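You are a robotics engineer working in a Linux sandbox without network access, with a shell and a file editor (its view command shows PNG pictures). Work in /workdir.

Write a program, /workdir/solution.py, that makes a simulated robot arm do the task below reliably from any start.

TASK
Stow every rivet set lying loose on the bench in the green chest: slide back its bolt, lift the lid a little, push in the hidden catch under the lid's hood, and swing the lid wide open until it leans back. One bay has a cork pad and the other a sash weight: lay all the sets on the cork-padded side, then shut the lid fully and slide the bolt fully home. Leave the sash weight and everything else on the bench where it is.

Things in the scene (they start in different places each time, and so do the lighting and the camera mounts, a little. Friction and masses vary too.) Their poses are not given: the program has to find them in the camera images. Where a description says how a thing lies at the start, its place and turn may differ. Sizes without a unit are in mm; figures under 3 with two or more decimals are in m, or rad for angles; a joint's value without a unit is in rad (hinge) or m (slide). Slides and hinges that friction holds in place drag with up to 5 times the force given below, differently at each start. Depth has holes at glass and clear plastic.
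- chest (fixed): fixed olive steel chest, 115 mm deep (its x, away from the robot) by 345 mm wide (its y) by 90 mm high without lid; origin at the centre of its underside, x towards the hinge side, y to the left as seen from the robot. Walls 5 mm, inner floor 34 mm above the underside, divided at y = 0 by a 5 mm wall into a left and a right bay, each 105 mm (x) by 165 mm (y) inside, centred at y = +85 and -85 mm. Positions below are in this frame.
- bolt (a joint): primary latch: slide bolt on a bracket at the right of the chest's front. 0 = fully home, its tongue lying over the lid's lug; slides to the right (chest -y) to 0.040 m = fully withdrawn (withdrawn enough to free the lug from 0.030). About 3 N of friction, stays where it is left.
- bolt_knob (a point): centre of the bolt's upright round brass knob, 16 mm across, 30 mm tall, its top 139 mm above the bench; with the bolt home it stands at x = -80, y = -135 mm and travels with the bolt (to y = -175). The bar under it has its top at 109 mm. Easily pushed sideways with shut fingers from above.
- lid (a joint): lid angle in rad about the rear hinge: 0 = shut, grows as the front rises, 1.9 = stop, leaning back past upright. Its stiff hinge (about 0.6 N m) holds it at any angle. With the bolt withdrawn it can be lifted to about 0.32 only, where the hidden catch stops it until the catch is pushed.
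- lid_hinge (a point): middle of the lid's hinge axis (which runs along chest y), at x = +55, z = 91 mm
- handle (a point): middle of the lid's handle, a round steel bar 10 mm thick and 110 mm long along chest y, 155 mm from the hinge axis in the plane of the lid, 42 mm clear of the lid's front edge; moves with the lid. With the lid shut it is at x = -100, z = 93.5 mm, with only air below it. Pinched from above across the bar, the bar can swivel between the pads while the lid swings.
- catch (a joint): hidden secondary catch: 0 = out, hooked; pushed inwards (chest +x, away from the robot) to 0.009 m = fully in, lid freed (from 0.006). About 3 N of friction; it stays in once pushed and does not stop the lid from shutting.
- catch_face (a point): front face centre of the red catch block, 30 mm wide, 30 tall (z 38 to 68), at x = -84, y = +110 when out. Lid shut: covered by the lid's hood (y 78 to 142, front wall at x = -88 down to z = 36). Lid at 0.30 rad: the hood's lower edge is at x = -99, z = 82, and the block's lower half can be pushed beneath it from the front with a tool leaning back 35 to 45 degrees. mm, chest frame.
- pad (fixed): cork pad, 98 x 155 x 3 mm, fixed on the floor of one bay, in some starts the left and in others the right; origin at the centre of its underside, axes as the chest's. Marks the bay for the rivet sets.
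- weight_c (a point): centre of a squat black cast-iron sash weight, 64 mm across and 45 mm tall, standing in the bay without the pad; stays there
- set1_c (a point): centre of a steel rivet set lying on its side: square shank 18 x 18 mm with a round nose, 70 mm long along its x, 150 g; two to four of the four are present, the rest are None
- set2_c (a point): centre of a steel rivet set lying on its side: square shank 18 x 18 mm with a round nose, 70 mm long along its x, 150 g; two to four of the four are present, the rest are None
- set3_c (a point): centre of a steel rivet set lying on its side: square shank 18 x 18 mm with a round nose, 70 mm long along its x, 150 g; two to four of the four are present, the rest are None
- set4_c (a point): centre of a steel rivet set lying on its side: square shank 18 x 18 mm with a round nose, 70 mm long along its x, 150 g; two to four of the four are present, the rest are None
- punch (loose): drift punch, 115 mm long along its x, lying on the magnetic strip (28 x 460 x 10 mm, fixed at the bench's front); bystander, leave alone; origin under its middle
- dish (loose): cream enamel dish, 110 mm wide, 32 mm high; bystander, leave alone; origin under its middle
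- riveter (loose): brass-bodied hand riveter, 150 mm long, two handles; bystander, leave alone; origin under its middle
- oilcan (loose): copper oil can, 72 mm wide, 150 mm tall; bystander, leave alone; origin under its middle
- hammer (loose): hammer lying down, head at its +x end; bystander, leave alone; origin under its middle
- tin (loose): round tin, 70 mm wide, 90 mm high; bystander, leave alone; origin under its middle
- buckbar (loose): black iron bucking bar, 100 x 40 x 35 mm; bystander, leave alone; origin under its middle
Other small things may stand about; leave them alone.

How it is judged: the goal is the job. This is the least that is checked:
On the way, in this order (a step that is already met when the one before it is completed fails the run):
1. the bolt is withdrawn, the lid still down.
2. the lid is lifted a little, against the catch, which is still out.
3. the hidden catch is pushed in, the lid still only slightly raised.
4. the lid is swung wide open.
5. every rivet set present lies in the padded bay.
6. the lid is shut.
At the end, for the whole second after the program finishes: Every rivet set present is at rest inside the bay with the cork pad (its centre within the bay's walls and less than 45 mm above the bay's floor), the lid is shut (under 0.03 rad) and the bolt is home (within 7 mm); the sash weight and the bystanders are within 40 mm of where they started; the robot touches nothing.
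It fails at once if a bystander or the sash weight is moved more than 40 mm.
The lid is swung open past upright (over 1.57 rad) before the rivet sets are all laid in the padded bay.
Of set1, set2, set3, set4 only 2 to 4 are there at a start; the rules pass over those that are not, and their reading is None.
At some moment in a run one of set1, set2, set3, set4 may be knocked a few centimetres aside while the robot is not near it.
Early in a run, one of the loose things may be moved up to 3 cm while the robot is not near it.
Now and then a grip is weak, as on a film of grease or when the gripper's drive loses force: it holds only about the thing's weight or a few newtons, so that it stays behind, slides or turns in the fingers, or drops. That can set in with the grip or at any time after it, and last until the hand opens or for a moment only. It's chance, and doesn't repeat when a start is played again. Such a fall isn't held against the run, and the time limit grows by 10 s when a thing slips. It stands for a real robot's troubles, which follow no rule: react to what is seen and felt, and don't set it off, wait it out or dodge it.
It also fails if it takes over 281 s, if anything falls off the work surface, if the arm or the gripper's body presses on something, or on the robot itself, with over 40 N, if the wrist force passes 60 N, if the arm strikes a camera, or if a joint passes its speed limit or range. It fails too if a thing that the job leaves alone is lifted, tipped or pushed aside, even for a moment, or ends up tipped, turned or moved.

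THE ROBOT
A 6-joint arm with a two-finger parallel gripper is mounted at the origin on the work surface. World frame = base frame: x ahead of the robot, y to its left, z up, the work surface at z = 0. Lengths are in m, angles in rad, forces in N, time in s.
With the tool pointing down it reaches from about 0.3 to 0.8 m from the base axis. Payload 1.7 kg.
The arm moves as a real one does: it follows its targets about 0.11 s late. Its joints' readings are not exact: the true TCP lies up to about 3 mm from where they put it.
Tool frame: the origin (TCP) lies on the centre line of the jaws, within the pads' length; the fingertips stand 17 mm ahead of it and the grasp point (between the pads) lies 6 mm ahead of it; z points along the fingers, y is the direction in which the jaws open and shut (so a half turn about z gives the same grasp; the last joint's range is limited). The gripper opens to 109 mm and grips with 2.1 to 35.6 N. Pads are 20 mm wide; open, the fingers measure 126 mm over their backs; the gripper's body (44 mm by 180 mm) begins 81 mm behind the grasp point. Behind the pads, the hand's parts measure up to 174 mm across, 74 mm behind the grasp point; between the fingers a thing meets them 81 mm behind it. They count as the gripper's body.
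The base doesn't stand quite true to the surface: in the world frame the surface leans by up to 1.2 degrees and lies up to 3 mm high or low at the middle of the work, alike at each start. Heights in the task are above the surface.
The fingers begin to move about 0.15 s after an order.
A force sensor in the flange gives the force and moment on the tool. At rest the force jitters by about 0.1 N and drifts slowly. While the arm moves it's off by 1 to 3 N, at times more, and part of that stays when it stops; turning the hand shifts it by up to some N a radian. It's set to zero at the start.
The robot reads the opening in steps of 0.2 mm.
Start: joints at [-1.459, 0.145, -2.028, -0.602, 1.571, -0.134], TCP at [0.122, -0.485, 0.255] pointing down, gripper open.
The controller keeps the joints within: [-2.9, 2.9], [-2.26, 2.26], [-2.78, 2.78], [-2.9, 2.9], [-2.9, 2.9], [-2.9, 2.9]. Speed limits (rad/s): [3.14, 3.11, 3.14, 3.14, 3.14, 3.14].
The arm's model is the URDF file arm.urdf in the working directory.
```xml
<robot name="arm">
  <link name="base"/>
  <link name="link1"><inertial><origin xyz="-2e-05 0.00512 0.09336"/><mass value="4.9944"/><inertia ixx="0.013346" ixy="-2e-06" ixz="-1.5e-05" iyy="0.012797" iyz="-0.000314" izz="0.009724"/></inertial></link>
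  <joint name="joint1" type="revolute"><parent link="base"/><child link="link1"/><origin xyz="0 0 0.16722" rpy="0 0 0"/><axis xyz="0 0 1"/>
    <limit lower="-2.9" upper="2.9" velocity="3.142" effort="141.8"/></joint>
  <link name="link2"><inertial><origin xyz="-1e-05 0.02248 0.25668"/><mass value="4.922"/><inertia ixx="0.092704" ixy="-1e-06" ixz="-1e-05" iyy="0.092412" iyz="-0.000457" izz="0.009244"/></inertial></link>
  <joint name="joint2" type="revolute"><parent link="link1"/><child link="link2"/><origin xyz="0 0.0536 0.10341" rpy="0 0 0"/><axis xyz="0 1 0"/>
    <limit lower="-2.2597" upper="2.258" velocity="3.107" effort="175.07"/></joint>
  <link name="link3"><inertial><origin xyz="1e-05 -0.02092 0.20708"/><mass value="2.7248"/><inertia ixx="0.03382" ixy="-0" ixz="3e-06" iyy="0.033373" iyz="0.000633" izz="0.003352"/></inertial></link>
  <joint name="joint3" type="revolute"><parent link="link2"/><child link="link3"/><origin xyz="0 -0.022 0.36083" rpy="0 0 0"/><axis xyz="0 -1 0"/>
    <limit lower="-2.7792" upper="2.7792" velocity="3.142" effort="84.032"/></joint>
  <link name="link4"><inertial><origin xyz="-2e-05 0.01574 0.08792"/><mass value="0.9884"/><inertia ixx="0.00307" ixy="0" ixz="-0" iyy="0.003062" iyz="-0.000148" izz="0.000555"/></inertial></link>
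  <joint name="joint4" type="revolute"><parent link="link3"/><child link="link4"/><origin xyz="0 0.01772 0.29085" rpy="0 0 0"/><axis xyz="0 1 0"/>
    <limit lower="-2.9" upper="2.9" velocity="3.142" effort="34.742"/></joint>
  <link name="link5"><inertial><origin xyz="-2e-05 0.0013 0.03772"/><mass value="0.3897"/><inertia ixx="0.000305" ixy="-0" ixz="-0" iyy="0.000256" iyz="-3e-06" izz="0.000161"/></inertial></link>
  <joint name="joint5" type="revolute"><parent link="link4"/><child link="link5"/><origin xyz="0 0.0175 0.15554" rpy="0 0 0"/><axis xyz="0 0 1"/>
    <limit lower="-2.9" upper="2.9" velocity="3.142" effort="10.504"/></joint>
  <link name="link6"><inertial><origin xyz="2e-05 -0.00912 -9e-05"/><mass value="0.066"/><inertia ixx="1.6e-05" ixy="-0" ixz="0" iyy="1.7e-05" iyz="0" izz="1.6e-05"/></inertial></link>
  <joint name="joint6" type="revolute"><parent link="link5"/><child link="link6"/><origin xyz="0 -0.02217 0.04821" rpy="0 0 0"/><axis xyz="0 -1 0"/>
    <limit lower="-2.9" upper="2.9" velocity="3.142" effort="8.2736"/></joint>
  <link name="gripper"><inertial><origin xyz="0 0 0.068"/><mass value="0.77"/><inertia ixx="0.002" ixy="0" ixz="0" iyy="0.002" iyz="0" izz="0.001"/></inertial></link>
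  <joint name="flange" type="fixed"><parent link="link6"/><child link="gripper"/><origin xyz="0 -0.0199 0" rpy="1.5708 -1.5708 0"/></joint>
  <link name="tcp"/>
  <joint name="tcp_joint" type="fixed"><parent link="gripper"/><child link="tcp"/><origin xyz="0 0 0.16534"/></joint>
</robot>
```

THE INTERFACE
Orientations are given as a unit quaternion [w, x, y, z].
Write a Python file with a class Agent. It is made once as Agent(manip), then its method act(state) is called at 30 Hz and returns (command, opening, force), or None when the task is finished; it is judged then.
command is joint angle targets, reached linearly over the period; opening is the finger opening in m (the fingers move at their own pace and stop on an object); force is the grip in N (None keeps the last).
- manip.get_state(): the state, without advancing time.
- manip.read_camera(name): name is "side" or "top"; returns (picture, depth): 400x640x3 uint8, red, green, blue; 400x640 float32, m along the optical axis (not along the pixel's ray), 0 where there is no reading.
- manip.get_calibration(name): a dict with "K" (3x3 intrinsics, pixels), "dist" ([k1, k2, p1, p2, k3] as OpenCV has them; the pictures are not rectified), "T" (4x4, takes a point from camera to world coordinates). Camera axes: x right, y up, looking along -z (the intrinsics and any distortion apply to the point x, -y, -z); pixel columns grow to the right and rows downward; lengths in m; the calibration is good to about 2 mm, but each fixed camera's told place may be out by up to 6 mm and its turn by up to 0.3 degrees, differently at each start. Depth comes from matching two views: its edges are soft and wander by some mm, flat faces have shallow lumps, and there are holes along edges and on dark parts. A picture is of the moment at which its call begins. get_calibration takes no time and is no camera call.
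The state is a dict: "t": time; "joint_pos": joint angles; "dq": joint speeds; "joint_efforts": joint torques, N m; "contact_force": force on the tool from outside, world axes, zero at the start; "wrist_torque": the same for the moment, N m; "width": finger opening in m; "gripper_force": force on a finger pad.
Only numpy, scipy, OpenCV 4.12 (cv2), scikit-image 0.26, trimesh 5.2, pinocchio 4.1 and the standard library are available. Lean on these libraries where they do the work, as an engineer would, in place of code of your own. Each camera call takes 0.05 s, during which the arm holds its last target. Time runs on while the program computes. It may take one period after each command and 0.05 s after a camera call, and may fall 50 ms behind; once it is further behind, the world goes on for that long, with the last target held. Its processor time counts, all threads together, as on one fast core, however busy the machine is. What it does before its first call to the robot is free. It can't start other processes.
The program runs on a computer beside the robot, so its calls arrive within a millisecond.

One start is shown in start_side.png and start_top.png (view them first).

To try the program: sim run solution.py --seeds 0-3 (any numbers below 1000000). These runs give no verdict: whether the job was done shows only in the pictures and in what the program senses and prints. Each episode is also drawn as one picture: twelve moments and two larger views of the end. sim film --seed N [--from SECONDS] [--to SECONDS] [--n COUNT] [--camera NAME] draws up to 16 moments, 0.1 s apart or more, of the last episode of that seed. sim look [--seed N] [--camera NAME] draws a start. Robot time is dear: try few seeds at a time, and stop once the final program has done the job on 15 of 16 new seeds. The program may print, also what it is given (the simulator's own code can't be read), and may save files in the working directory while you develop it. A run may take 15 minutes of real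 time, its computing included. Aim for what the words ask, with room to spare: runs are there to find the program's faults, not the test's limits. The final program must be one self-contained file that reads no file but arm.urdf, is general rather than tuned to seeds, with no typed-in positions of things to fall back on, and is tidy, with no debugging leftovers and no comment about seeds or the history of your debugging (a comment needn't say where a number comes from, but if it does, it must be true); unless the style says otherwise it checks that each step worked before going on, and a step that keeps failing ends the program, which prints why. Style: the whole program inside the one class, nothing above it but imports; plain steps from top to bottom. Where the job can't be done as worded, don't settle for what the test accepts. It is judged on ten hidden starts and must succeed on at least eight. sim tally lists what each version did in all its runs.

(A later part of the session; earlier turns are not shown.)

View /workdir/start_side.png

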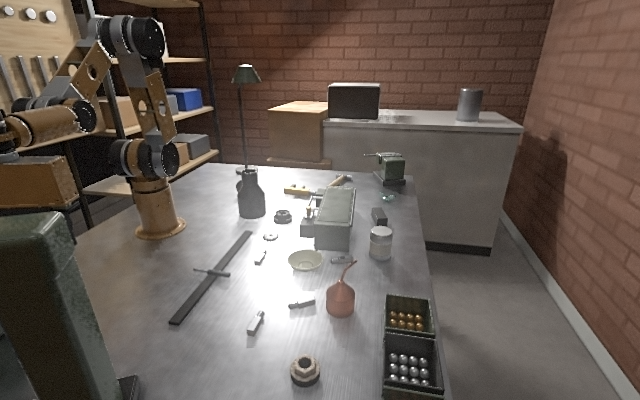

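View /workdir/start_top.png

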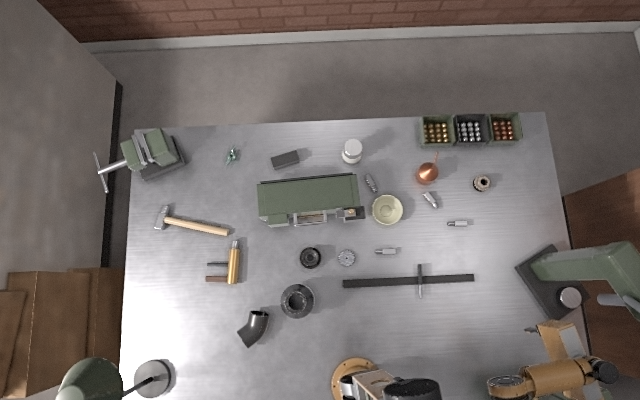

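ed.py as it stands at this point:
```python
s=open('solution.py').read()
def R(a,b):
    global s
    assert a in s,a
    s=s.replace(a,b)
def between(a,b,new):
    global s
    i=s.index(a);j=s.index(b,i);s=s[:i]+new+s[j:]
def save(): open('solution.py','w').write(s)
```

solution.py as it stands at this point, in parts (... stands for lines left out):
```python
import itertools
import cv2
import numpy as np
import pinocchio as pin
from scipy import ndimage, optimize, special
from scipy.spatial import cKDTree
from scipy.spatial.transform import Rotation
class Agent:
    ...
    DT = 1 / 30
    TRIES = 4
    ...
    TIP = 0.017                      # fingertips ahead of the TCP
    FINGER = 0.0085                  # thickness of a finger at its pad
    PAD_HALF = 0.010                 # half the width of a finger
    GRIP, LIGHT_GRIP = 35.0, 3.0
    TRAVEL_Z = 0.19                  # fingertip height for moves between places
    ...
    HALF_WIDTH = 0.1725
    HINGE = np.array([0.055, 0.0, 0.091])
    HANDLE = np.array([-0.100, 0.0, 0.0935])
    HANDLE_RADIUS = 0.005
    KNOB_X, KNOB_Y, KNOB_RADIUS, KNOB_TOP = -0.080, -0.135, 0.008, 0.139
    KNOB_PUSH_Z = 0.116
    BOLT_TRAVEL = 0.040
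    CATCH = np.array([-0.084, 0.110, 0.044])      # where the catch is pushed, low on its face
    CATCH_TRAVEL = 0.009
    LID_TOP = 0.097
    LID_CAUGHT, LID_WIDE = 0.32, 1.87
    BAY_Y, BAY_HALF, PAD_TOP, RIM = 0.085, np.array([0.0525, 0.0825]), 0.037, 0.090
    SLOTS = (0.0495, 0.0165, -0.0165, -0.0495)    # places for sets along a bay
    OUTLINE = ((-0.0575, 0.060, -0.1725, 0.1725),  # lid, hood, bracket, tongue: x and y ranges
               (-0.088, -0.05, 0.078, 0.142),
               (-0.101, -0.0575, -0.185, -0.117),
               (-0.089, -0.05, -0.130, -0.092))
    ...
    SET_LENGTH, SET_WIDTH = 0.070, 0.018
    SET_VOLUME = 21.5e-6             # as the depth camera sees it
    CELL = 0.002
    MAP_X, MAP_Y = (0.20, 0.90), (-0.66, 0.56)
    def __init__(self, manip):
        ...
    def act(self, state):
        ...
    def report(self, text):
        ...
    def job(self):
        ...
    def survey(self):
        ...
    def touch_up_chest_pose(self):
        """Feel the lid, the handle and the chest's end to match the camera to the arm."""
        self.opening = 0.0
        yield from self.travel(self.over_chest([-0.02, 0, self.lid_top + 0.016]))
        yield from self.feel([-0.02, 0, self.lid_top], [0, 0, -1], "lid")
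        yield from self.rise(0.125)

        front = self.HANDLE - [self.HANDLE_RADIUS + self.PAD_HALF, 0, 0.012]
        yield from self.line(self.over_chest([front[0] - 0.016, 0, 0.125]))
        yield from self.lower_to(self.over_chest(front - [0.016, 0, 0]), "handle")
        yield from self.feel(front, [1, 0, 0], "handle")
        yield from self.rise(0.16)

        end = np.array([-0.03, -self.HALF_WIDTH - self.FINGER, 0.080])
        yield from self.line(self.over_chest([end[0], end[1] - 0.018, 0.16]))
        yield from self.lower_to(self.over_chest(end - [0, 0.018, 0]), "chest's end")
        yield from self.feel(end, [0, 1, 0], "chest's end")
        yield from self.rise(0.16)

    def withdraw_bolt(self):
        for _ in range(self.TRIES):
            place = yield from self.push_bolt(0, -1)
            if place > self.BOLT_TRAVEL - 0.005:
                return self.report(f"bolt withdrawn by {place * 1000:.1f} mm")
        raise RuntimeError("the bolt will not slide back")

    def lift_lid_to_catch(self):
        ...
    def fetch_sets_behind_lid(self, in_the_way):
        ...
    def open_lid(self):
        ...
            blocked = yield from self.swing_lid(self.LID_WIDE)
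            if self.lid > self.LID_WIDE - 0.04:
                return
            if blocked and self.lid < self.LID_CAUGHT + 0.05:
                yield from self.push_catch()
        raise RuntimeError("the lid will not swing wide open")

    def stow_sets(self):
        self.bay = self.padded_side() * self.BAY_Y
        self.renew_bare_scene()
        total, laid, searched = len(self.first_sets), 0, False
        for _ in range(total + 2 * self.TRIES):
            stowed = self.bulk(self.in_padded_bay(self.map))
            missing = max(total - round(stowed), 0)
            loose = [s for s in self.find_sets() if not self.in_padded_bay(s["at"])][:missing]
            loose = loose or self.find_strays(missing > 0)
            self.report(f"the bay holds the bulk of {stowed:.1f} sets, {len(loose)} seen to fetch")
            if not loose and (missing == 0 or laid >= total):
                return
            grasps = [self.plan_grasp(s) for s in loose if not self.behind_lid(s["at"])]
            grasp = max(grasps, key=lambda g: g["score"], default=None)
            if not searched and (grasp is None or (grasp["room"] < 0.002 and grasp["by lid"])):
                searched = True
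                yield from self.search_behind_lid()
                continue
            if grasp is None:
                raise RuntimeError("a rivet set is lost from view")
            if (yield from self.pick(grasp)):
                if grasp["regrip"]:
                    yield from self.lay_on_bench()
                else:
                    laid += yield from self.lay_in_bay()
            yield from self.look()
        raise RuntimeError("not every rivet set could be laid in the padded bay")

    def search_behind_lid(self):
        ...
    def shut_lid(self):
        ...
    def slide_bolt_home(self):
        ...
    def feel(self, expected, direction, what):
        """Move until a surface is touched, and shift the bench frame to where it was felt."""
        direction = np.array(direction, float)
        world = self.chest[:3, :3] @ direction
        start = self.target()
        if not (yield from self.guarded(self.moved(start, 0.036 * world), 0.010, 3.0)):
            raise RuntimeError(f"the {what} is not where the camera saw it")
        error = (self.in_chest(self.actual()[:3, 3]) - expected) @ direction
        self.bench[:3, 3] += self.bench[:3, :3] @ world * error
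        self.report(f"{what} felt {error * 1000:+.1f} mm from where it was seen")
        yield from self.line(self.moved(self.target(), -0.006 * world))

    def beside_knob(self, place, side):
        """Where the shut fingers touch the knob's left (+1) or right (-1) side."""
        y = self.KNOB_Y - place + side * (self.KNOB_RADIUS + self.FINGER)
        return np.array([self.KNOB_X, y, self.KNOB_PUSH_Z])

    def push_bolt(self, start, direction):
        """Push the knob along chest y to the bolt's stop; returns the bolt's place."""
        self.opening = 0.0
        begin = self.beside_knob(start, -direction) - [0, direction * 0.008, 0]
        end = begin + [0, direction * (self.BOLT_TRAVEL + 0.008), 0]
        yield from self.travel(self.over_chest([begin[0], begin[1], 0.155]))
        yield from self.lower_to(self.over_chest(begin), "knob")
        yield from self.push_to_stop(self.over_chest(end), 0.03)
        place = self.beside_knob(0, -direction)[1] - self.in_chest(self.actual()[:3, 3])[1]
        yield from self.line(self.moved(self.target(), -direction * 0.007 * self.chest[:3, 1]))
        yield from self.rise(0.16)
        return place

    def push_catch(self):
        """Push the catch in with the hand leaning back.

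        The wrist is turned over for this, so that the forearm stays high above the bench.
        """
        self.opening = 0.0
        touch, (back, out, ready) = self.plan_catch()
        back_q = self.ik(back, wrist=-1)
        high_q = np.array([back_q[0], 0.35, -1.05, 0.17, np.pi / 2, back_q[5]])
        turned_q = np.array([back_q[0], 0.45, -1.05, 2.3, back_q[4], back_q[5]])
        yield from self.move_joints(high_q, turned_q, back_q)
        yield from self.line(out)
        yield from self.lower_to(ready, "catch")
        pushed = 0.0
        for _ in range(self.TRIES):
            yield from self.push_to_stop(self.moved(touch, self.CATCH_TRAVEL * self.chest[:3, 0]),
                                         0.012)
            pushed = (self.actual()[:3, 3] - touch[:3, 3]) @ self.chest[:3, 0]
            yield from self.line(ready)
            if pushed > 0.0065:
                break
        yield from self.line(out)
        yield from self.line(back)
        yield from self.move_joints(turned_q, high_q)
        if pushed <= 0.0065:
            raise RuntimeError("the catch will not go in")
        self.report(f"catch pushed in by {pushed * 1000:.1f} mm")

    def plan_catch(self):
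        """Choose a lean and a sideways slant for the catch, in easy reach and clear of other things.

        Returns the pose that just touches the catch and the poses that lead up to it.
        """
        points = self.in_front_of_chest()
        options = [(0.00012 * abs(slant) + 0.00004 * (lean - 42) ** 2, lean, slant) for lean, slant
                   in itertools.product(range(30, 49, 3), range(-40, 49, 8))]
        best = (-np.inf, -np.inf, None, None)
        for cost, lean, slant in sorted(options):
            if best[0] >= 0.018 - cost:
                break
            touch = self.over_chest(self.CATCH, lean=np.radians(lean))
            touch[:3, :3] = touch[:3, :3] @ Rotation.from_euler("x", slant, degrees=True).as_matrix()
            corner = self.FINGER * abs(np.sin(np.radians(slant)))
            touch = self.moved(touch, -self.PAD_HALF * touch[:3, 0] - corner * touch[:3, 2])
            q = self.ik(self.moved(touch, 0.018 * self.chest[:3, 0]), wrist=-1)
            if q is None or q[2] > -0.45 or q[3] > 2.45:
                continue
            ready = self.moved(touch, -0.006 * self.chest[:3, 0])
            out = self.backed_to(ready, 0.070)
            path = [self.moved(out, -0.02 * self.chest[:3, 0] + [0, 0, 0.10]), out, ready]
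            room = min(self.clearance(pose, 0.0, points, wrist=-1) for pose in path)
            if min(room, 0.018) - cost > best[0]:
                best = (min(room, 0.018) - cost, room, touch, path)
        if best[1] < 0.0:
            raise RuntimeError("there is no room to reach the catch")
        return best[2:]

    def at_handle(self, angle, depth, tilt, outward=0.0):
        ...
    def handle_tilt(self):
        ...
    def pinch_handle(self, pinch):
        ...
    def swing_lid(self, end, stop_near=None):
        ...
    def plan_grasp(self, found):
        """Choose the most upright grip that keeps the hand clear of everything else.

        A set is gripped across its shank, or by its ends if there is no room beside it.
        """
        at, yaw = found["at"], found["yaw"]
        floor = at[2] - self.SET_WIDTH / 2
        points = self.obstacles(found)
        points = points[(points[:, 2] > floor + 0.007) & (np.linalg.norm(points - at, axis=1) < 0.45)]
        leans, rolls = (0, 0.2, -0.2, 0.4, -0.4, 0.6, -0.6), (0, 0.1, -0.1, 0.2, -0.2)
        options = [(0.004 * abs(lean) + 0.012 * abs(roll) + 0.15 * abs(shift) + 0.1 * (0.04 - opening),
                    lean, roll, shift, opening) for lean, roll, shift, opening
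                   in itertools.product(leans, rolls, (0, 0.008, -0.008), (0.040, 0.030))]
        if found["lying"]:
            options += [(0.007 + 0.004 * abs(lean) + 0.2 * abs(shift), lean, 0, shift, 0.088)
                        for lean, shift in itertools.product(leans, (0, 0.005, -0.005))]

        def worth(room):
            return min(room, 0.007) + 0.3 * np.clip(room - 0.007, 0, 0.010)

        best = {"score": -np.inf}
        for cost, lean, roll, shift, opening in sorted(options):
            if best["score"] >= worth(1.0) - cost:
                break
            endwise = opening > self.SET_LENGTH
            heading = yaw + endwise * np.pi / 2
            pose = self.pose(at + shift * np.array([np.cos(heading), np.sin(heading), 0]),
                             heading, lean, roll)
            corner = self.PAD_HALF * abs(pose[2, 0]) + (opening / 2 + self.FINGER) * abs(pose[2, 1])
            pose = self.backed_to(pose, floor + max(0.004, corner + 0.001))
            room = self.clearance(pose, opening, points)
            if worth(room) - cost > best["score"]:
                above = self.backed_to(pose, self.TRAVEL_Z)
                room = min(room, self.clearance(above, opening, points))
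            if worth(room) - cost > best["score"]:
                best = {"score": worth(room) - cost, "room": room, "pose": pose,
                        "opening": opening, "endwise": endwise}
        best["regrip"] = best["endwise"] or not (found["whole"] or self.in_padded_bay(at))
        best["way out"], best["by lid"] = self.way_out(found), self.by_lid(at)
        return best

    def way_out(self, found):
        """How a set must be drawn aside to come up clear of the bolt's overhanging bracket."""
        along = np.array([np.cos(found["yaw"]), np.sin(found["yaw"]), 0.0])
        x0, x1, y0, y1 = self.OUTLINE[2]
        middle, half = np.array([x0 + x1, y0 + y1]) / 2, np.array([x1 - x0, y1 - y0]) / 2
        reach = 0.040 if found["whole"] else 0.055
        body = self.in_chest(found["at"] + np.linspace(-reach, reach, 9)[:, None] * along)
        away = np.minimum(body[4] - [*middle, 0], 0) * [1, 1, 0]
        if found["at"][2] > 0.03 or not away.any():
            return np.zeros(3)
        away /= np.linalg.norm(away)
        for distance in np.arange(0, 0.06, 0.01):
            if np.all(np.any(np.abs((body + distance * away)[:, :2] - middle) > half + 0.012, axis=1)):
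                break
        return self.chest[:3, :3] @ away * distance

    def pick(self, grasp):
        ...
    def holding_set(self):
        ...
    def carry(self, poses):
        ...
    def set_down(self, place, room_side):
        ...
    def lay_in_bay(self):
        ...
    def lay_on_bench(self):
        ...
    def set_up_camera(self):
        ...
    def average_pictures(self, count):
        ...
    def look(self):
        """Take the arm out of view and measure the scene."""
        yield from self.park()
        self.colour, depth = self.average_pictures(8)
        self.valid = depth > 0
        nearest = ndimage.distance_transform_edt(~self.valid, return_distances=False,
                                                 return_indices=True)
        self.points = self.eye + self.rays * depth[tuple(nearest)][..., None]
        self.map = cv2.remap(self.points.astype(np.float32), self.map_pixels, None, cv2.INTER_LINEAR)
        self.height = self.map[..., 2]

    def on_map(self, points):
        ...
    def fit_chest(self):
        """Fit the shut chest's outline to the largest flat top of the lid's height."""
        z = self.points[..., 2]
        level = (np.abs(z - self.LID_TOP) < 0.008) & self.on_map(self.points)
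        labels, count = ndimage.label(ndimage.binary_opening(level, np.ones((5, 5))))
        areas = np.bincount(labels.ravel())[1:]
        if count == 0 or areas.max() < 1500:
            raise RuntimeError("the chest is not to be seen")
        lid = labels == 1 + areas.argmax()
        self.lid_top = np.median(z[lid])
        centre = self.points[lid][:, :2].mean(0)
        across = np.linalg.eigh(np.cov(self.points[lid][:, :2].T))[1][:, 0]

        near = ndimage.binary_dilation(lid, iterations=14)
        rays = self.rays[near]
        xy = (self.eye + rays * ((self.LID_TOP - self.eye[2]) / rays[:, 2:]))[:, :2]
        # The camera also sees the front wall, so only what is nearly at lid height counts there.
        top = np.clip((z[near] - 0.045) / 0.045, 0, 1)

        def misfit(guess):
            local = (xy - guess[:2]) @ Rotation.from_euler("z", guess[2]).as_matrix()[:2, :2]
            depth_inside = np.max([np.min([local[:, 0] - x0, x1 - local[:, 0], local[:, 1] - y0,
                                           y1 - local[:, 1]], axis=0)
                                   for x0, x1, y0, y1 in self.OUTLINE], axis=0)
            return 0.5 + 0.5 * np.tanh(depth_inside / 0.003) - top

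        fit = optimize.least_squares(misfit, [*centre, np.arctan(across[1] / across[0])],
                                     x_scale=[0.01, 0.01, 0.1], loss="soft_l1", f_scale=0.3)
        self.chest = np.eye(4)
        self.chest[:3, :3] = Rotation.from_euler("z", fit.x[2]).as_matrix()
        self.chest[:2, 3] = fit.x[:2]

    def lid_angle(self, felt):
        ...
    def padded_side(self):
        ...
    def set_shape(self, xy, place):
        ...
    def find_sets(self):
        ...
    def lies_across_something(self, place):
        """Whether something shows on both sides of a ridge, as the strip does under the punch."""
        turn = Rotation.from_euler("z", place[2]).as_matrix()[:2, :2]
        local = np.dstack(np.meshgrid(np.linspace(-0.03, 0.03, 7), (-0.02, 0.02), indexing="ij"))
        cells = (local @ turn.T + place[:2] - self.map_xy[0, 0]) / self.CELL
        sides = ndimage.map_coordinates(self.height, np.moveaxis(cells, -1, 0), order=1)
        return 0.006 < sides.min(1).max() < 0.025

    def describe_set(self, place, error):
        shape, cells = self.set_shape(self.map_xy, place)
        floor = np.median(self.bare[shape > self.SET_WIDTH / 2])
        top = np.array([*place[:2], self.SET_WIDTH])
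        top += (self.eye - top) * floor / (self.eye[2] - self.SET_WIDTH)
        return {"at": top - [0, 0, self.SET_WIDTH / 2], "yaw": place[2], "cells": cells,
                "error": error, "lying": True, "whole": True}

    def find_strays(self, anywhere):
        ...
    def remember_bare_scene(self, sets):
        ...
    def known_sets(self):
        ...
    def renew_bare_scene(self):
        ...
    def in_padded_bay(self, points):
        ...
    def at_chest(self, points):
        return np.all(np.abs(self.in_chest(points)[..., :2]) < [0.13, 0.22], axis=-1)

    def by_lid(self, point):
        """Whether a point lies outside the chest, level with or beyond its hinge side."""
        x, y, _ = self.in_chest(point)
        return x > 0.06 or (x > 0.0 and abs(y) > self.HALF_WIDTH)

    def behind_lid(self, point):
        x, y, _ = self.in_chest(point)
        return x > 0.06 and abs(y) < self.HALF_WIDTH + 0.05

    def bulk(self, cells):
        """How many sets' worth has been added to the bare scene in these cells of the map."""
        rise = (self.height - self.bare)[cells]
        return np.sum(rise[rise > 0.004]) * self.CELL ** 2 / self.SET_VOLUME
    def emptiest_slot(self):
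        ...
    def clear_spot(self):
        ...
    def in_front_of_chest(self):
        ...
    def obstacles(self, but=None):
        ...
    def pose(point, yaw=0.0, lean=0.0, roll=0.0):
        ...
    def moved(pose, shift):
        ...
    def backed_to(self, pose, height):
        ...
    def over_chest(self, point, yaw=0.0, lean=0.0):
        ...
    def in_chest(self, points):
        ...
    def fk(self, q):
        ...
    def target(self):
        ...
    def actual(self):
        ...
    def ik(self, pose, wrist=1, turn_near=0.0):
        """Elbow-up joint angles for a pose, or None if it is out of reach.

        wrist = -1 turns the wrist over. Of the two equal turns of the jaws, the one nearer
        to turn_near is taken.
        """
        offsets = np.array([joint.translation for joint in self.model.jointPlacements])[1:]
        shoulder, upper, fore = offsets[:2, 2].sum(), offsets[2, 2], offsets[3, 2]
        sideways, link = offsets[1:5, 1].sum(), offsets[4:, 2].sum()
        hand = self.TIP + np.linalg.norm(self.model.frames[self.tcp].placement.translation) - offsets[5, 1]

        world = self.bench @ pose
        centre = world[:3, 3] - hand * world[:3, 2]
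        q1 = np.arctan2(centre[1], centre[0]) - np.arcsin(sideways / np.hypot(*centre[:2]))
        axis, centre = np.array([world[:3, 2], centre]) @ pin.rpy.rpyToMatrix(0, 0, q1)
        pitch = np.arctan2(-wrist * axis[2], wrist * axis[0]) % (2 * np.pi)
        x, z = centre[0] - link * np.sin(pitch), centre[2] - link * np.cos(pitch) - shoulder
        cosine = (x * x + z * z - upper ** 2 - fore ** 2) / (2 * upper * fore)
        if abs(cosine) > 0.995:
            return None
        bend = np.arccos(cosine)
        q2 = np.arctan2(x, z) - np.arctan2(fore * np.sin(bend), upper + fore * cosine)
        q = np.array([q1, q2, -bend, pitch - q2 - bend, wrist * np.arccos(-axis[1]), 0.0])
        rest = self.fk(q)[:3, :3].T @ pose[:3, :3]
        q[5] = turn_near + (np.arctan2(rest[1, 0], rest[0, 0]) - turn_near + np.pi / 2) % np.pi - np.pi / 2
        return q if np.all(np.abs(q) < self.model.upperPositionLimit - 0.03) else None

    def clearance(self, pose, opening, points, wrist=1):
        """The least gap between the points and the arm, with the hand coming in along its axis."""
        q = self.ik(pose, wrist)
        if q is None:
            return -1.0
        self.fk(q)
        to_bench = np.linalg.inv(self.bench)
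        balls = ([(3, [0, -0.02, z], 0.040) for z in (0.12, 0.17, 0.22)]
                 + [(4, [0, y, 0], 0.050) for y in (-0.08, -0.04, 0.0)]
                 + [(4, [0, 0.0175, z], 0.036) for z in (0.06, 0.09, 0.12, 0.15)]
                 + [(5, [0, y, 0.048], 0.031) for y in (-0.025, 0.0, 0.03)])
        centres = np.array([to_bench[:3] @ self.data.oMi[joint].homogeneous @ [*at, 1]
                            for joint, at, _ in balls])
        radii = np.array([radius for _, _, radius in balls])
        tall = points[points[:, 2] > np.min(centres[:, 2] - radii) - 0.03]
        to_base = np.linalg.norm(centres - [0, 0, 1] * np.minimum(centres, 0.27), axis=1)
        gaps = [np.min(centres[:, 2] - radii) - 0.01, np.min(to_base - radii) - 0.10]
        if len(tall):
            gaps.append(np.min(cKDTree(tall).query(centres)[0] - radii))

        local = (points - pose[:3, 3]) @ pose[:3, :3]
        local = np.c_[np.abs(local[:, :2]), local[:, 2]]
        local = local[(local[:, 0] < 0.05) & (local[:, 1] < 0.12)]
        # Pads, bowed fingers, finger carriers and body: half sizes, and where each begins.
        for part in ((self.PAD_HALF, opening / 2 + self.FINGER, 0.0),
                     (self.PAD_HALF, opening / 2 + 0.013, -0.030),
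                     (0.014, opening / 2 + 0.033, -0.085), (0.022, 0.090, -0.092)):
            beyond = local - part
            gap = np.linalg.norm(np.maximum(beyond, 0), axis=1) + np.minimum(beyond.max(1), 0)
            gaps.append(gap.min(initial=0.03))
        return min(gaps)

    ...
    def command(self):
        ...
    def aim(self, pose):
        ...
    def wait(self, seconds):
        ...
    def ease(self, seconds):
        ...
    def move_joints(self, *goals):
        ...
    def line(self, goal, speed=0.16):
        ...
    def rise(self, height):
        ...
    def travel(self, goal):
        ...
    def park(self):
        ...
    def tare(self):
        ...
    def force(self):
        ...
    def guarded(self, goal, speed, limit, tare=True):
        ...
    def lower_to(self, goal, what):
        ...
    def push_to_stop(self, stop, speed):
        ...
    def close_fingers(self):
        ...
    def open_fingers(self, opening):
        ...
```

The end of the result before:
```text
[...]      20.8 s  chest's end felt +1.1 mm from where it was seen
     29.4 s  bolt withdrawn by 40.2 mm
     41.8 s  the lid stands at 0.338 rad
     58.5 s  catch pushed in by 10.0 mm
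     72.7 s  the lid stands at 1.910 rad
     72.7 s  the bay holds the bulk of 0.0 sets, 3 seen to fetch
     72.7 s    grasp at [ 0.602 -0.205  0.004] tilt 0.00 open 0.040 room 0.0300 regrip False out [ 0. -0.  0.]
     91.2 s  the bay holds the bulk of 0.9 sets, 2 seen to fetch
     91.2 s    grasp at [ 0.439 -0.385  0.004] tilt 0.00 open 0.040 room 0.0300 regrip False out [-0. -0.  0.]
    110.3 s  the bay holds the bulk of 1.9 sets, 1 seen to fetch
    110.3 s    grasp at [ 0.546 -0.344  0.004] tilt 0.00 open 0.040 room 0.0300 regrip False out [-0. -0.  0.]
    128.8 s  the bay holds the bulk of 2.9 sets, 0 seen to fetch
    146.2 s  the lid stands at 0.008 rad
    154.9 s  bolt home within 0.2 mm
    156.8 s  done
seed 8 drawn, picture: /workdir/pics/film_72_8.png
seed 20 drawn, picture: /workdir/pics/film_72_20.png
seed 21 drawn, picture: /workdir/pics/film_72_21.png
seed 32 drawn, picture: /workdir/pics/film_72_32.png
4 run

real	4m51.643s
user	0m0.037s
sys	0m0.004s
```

```bash
cd /workdir; python3 - <<'E'
from ed import *
between("        self.opening = 0.0\n        yield from self.travel(self.over_chest([-0.02, 0, self.lid_top","    def withdraw_bolt",'''        self.opening = 0.0
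        gap = self.CAMERA_DOUBT
        yield from self.travel(self.over_chest([-0.02, 0, self.lid_top + gap]))
        yield from self.feel([-0.02, 0, self.lid_top], [0, 0, -1], "lid")
        yield from self.rise(0.125)

        front = self.HANDLE - [self.HANDLE_RADIUS + self.PAD_HALF, 0, 0.012]
        yield from self.line(self.over_chest([front[0] - gap, 0, 0.125]))
        yield from self.lower_to(self.over_chest(front - [gap, 0, 0]), "handle")
        yield from self.feel(front, [1, 0, 0], "handle")
        yield from self.rise(0.16)

        end = np.array([-0.03, -self.HALF_WIDTH - self.FINGER, 0.080])
        yield from self.line(self.over_chest([end[0], end[1] - gap, 0.16]))
        yield from self.lower_to(self.over_chest(end - [0, gap, 0]), "chest's end")
        yield from self.feel(end, [0, 1, 0], "chest's end")
        yield from self.rise(0.16)

''')
R("    TRIES = 4\n","    TRIES = 4\n    CAMERA_DOUBT = 0.020             # margin kept until the chest has been felt\n")
between("        direction = np.array(direction, float)\n","    def beside_knob",'''        way = self.chest[:3, :3] @ direction
        farthest = self.moved(self.target(), 2 * self.CAMERA_DOUBT * way)
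        if not (yield from self.guarded(farthest, 0.010, 3.0)):
            raise RuntimeError(f"the {what} is not where the camera saw it")
        error = (self.in_chest(self.actual()[:3, 3]) - expected) @ direction
        self.bench[:3, 3] += self.bench[:3, :3] @ way * error
        self.report(f"{what} felt {error * 1000:+.1f} mm from where it was seen")
        yield from self.line(self.moved(self.target(), -0.006 * way))

''')
R("        # The camera also sees the front wall, so only what is nearly at lid height counts there.\n","        # The camera also sees the front wall; only its uppermost part counts as lid.\n")
R('''    def stow_sets(self):
''','''    def stow_sets(self):
        """Look, fetch one set and look again, until the padded bay holds them all."""
''')
R('''        balls = ([(3,''','''        # Balls round the forearm, the wrist link and the hand's motor: joint, centre, radius.
        balls = ([(3,''')
R('''        hand = self.TIP + np.linalg.norm(self.model.frames[self.tcp].placement.translation) - offsets[5, 1]
''','''        flange_to_tcp = np.linalg.norm(self.model.frames[self.tcp].placement.translation)
        hand = self.TIP + flange_to_tcp - offsets[5, 1]
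''')
R("flange_to_tcp","joint6_to_tcp")
R('''        q[5] = turn_near + (np.arctan2(rest[1, 0], rest[0, 0]) - turn_near + np.pi / 2) % np.pi - np.pi / 2
''','''        turn = np.arctan2(rest[1, 0], rest[0, 0])
        q[5] = turn - np.pi * round((turn - turn_near) / np.pi)
''')
R('''        points = points[(points[:, 2] > floor + 0.007) & (np.linalg.norm(points - at, axis=1) < 0.45)]
''','''        points = points[points[:, 2] > floor + 0.007]
        points = points[np.linalg.norm(points - at, axis=1) < 0.45]
''')
R('''        options = [(0.004 * abs(lean) + 0.012 * abs(roll) + 0.15 * abs(shift) + 0.1 * (0.04 - opening),
                    lean, roll, shift, opening) for lean, roll, shift, opening
''','''        # Each option's cost is the clearance that it has to gain to be worth taking.
        options = [(0.004 * abs(lean) + 0.012 * abs(roll) + 0.15 * abs(shift)
                    + 0.1 * (0.04 - opening), lean, roll, shift, opening)
                   for lean, roll, shift, opening
''')
R('''            if np.all(np.any(np.abs((body + distance * away)[:, :2] - middle) > half + 0.012, axis=1)):
''','''            outside = np.abs((body + distance * away)[:, :2] - middle) > half + 0.012
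            if outside.any(axis=1).all():
''')
R('''        self.map = cv2.remap(self.points.astype(np.float32), self.map_pixels, None, cv2.INTER_LINEAR)''','''        self.map = cv2.remap(np.float32(self.points), self.map_pixels, None, cv2.INTER_LINEAR)''')
R('''"""Choose a lean and a sideways slant for the catch, in easy reach and clear of other things.''','''"""Choose a lean and a sideways slant that are in easy reach and clear of other things.''')
R("        pushed = 0.0\n","")
R('''    def describe_set(self, place, error):
''','''    def describe_set(self, place, error):
        """A matched set, with its centre corrected for the height of what it lies on."""
''')
R('''    def behind_lid(self, point):
''','''    def behind_lid(self, point):
        """Whether a point lies where the open lid hides it or is in the arm's way."""
''')
save()
E
awk 'length>100' solution.py; wc -l solution.py; time sim run solution.py --seeds 100-107 | grep -vE "felt|fetch$"
```

```text
            touch[:3, :3] = touch[:3, :3] @ Rotation.from_euler("x", slant, degrees=True).as_matrix()
1049 solution.py
seed 100: ran (138.28 s, 0.8 s of it while the program computed)
  peaks (forces smoothed over 0.04 s; joint_speed as a share of its limit): {'wrist_N': 34.58, 'joint_speed': 0.69}
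  printed:
      0.4 s  found the chest and 2 rivet sets
     29.8 s  bolt withdrawn by 40.5 mm
     41.4 s  the lid stands at 0.329 rad
     58.0 s  catch pushed in by 9.2 mm
     72.3 s  the lid stands at 1.893 rad
    126.5 s  the lid stands at 0.005 rad
    135.0 s  bolt home within 0.1 mm
    137.0 s  done
seed 101: ran (164.38 s, 0.83 s of it while the program computed)
  peaks (forces smoothed over 0.04 s; joint_speed as a share of its limit): {'wrist_N': 25.6, 'joint_speed': 0.69}
  printed:
      0.4 s  found the chest and 3 rivet sets
     29.0 s  bolt withdrawn by 40.3 mm
     40.5 s  the lid stands at 0.337 rad
     57.1 s  catch pushed in by 9.3 mm
     71.2 s  the lid stands at 1.908 rad
    114.2 s  the set was missed, or not held firmly
    152.5 s  the lid stands at 0.006 rad
    161.2 s  bolt home within 0.0 mm
    163.1 s  done
seed 102: ran (173.38 s, 1.07 s of it while the program computed)
  peaks (forces smoothed over 0.04 s; joint_speed as a share of its limit): {'wrist_N': 26.17, 'joint_speed': 0.69}
  printed:
      0.4 s  found the chest and 4 rivet sets
     29.0 s  bolt withdrawn by 39.9 mm
     40.7 s  the lid stands at 0.337 rad
     57.6 s  catch pushed in by 10.1 mm
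     71.8 s  the lid stands at 1.888 rad
    161.3 s  the lid stands at 0.005 rad
    170.1 s  bolt home within 0.4 mm
    172.1 s  done
seed 103: ran (136.94 s, 0.69 s of it while the program computed)
  peaks (forces smoothed over 0.04 s; joint_speed as a share of its limit): {'wrist_N': 26.85, 'joint_speed': 0.69}
  printed:
      0.4 s  found the chest and 2 rivet sets
     27.5 s  bolt withdrawn by 39.4 mm
     39.3 s  the lid stands at 0.335 rad
     56.2 s  catch pushed in by 10.7 mm
     70.4 s  the lid stands at 1.909 rad
    125.0 s  the lid stands at 0.004 rad
    133.6 s  bolt home within 1.0 mm
    135.6 s  done
seed 104: ran (180.08 s, 1.07 s of it while the program computed)
  peaks (forces smoothed over 0.04 s; joint_speed as a share of its limit): {'wrist_N': 26.53, 'joint_speed': 0.7}
  printed:
      0.3 s  found the chest and 4 rivet sets
     28.8 s  bolt withdrawn by 40.0 mm
     40.7 s  the lid stands at 0.333 rad
     58.0 s  catch pushed in by 10.8 mm
     72.4 s  the lid stands at 1.896 rad
    168.1 s  the lid stands at 0.007 rad
    176.7 s  bolt home within 0.4 mm
    178.8 s  done
seed 105: ran (154.09 s, 1.11 s of it while the program computed)
  peaks (forces smoothed over 0.04 s; joint_speed as a share of its limit): {'wrist_N': 26.32, 'joint_speed': 0.69}
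  printed:
      0.3 s  found the chest and 3 rivet sets
     27.1 s  bolt withdrawn by 40.2 mm
     39.1 s  the lid stands at 0.333 rad
     58.2 s  catch pushed in by 9.8 mm
     72.5 s  the lid stands at 1.896 rad
    142.6 s  the lid stands at 0.006 rad
    151.0 s  bolt home within 0.3 mm
    152.8 s  done
seed 106: ran (178.41 s, 1.16 s of it while the program computed)
  peaks (forces smoothed over 0.04 s; joint_speed as a share of its limit): {'wrist_N': 34.03, 'joint_speed': 0.7}
  printed:
      0.4 s  found the chest and 4 rivet sets
     29.6 s  bolt withdrawn by 40.2 mm
     41.2 s  the lid stands at 0.336 rad
     57.9 s  catch pushed in by 9.5 mm
     72.2 s  the lid stands at 1.898 rad
    166.5 s  the lid stands at 0.006 rad
    175.1 s  bolt home within 0.1 mm
    177.1 s  done
seed 107: ran (139.52 s, 0.93 s of it while the program computed)
  peaks (forces smoothed over 0.04 s; joint_speed as a share of its limit): {'wrist_N': 24.59, 'joint_speed': 0.69}
  printed:
      0.4 s  found the chest and 2 rivet sets
     30.3 s  bolt withdrawn by 40.2 mm
     42.0 s  the lid stands at 0.340 rad
     59.0 s  catch pushed in by 10.0 mm
     73.3 s  the lid stands at 1.890 rad
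    127.5 s  the lid stands at 0.010 rad
    136.2 s  bolt home within 0.1 mm
    138.2 s  done
seed 100 drawn, picture: /workdir/pics/film_80_100.png
seed 101 drawn, picture: /workdir/pics/film_80_101.png
seed 102 drawn, picture: /workdir/pics/film_80_102.png
seed 103 drawn, picture: /workdir/pics/film_80_103.png
seed 104 drawn, picture: /workdir/pics/film_80_104.png
seed 105 drawn, picture: /workdir/pics/film_80_105.png
seed 106 drawn, picture: /workdir/pics/film_80_106.png
seed 107 drawn, picture: /workdir/pics/film_80_107.png
8 run

real	8m29.631s
user	0m0.034s
sys	0m0.017s
```

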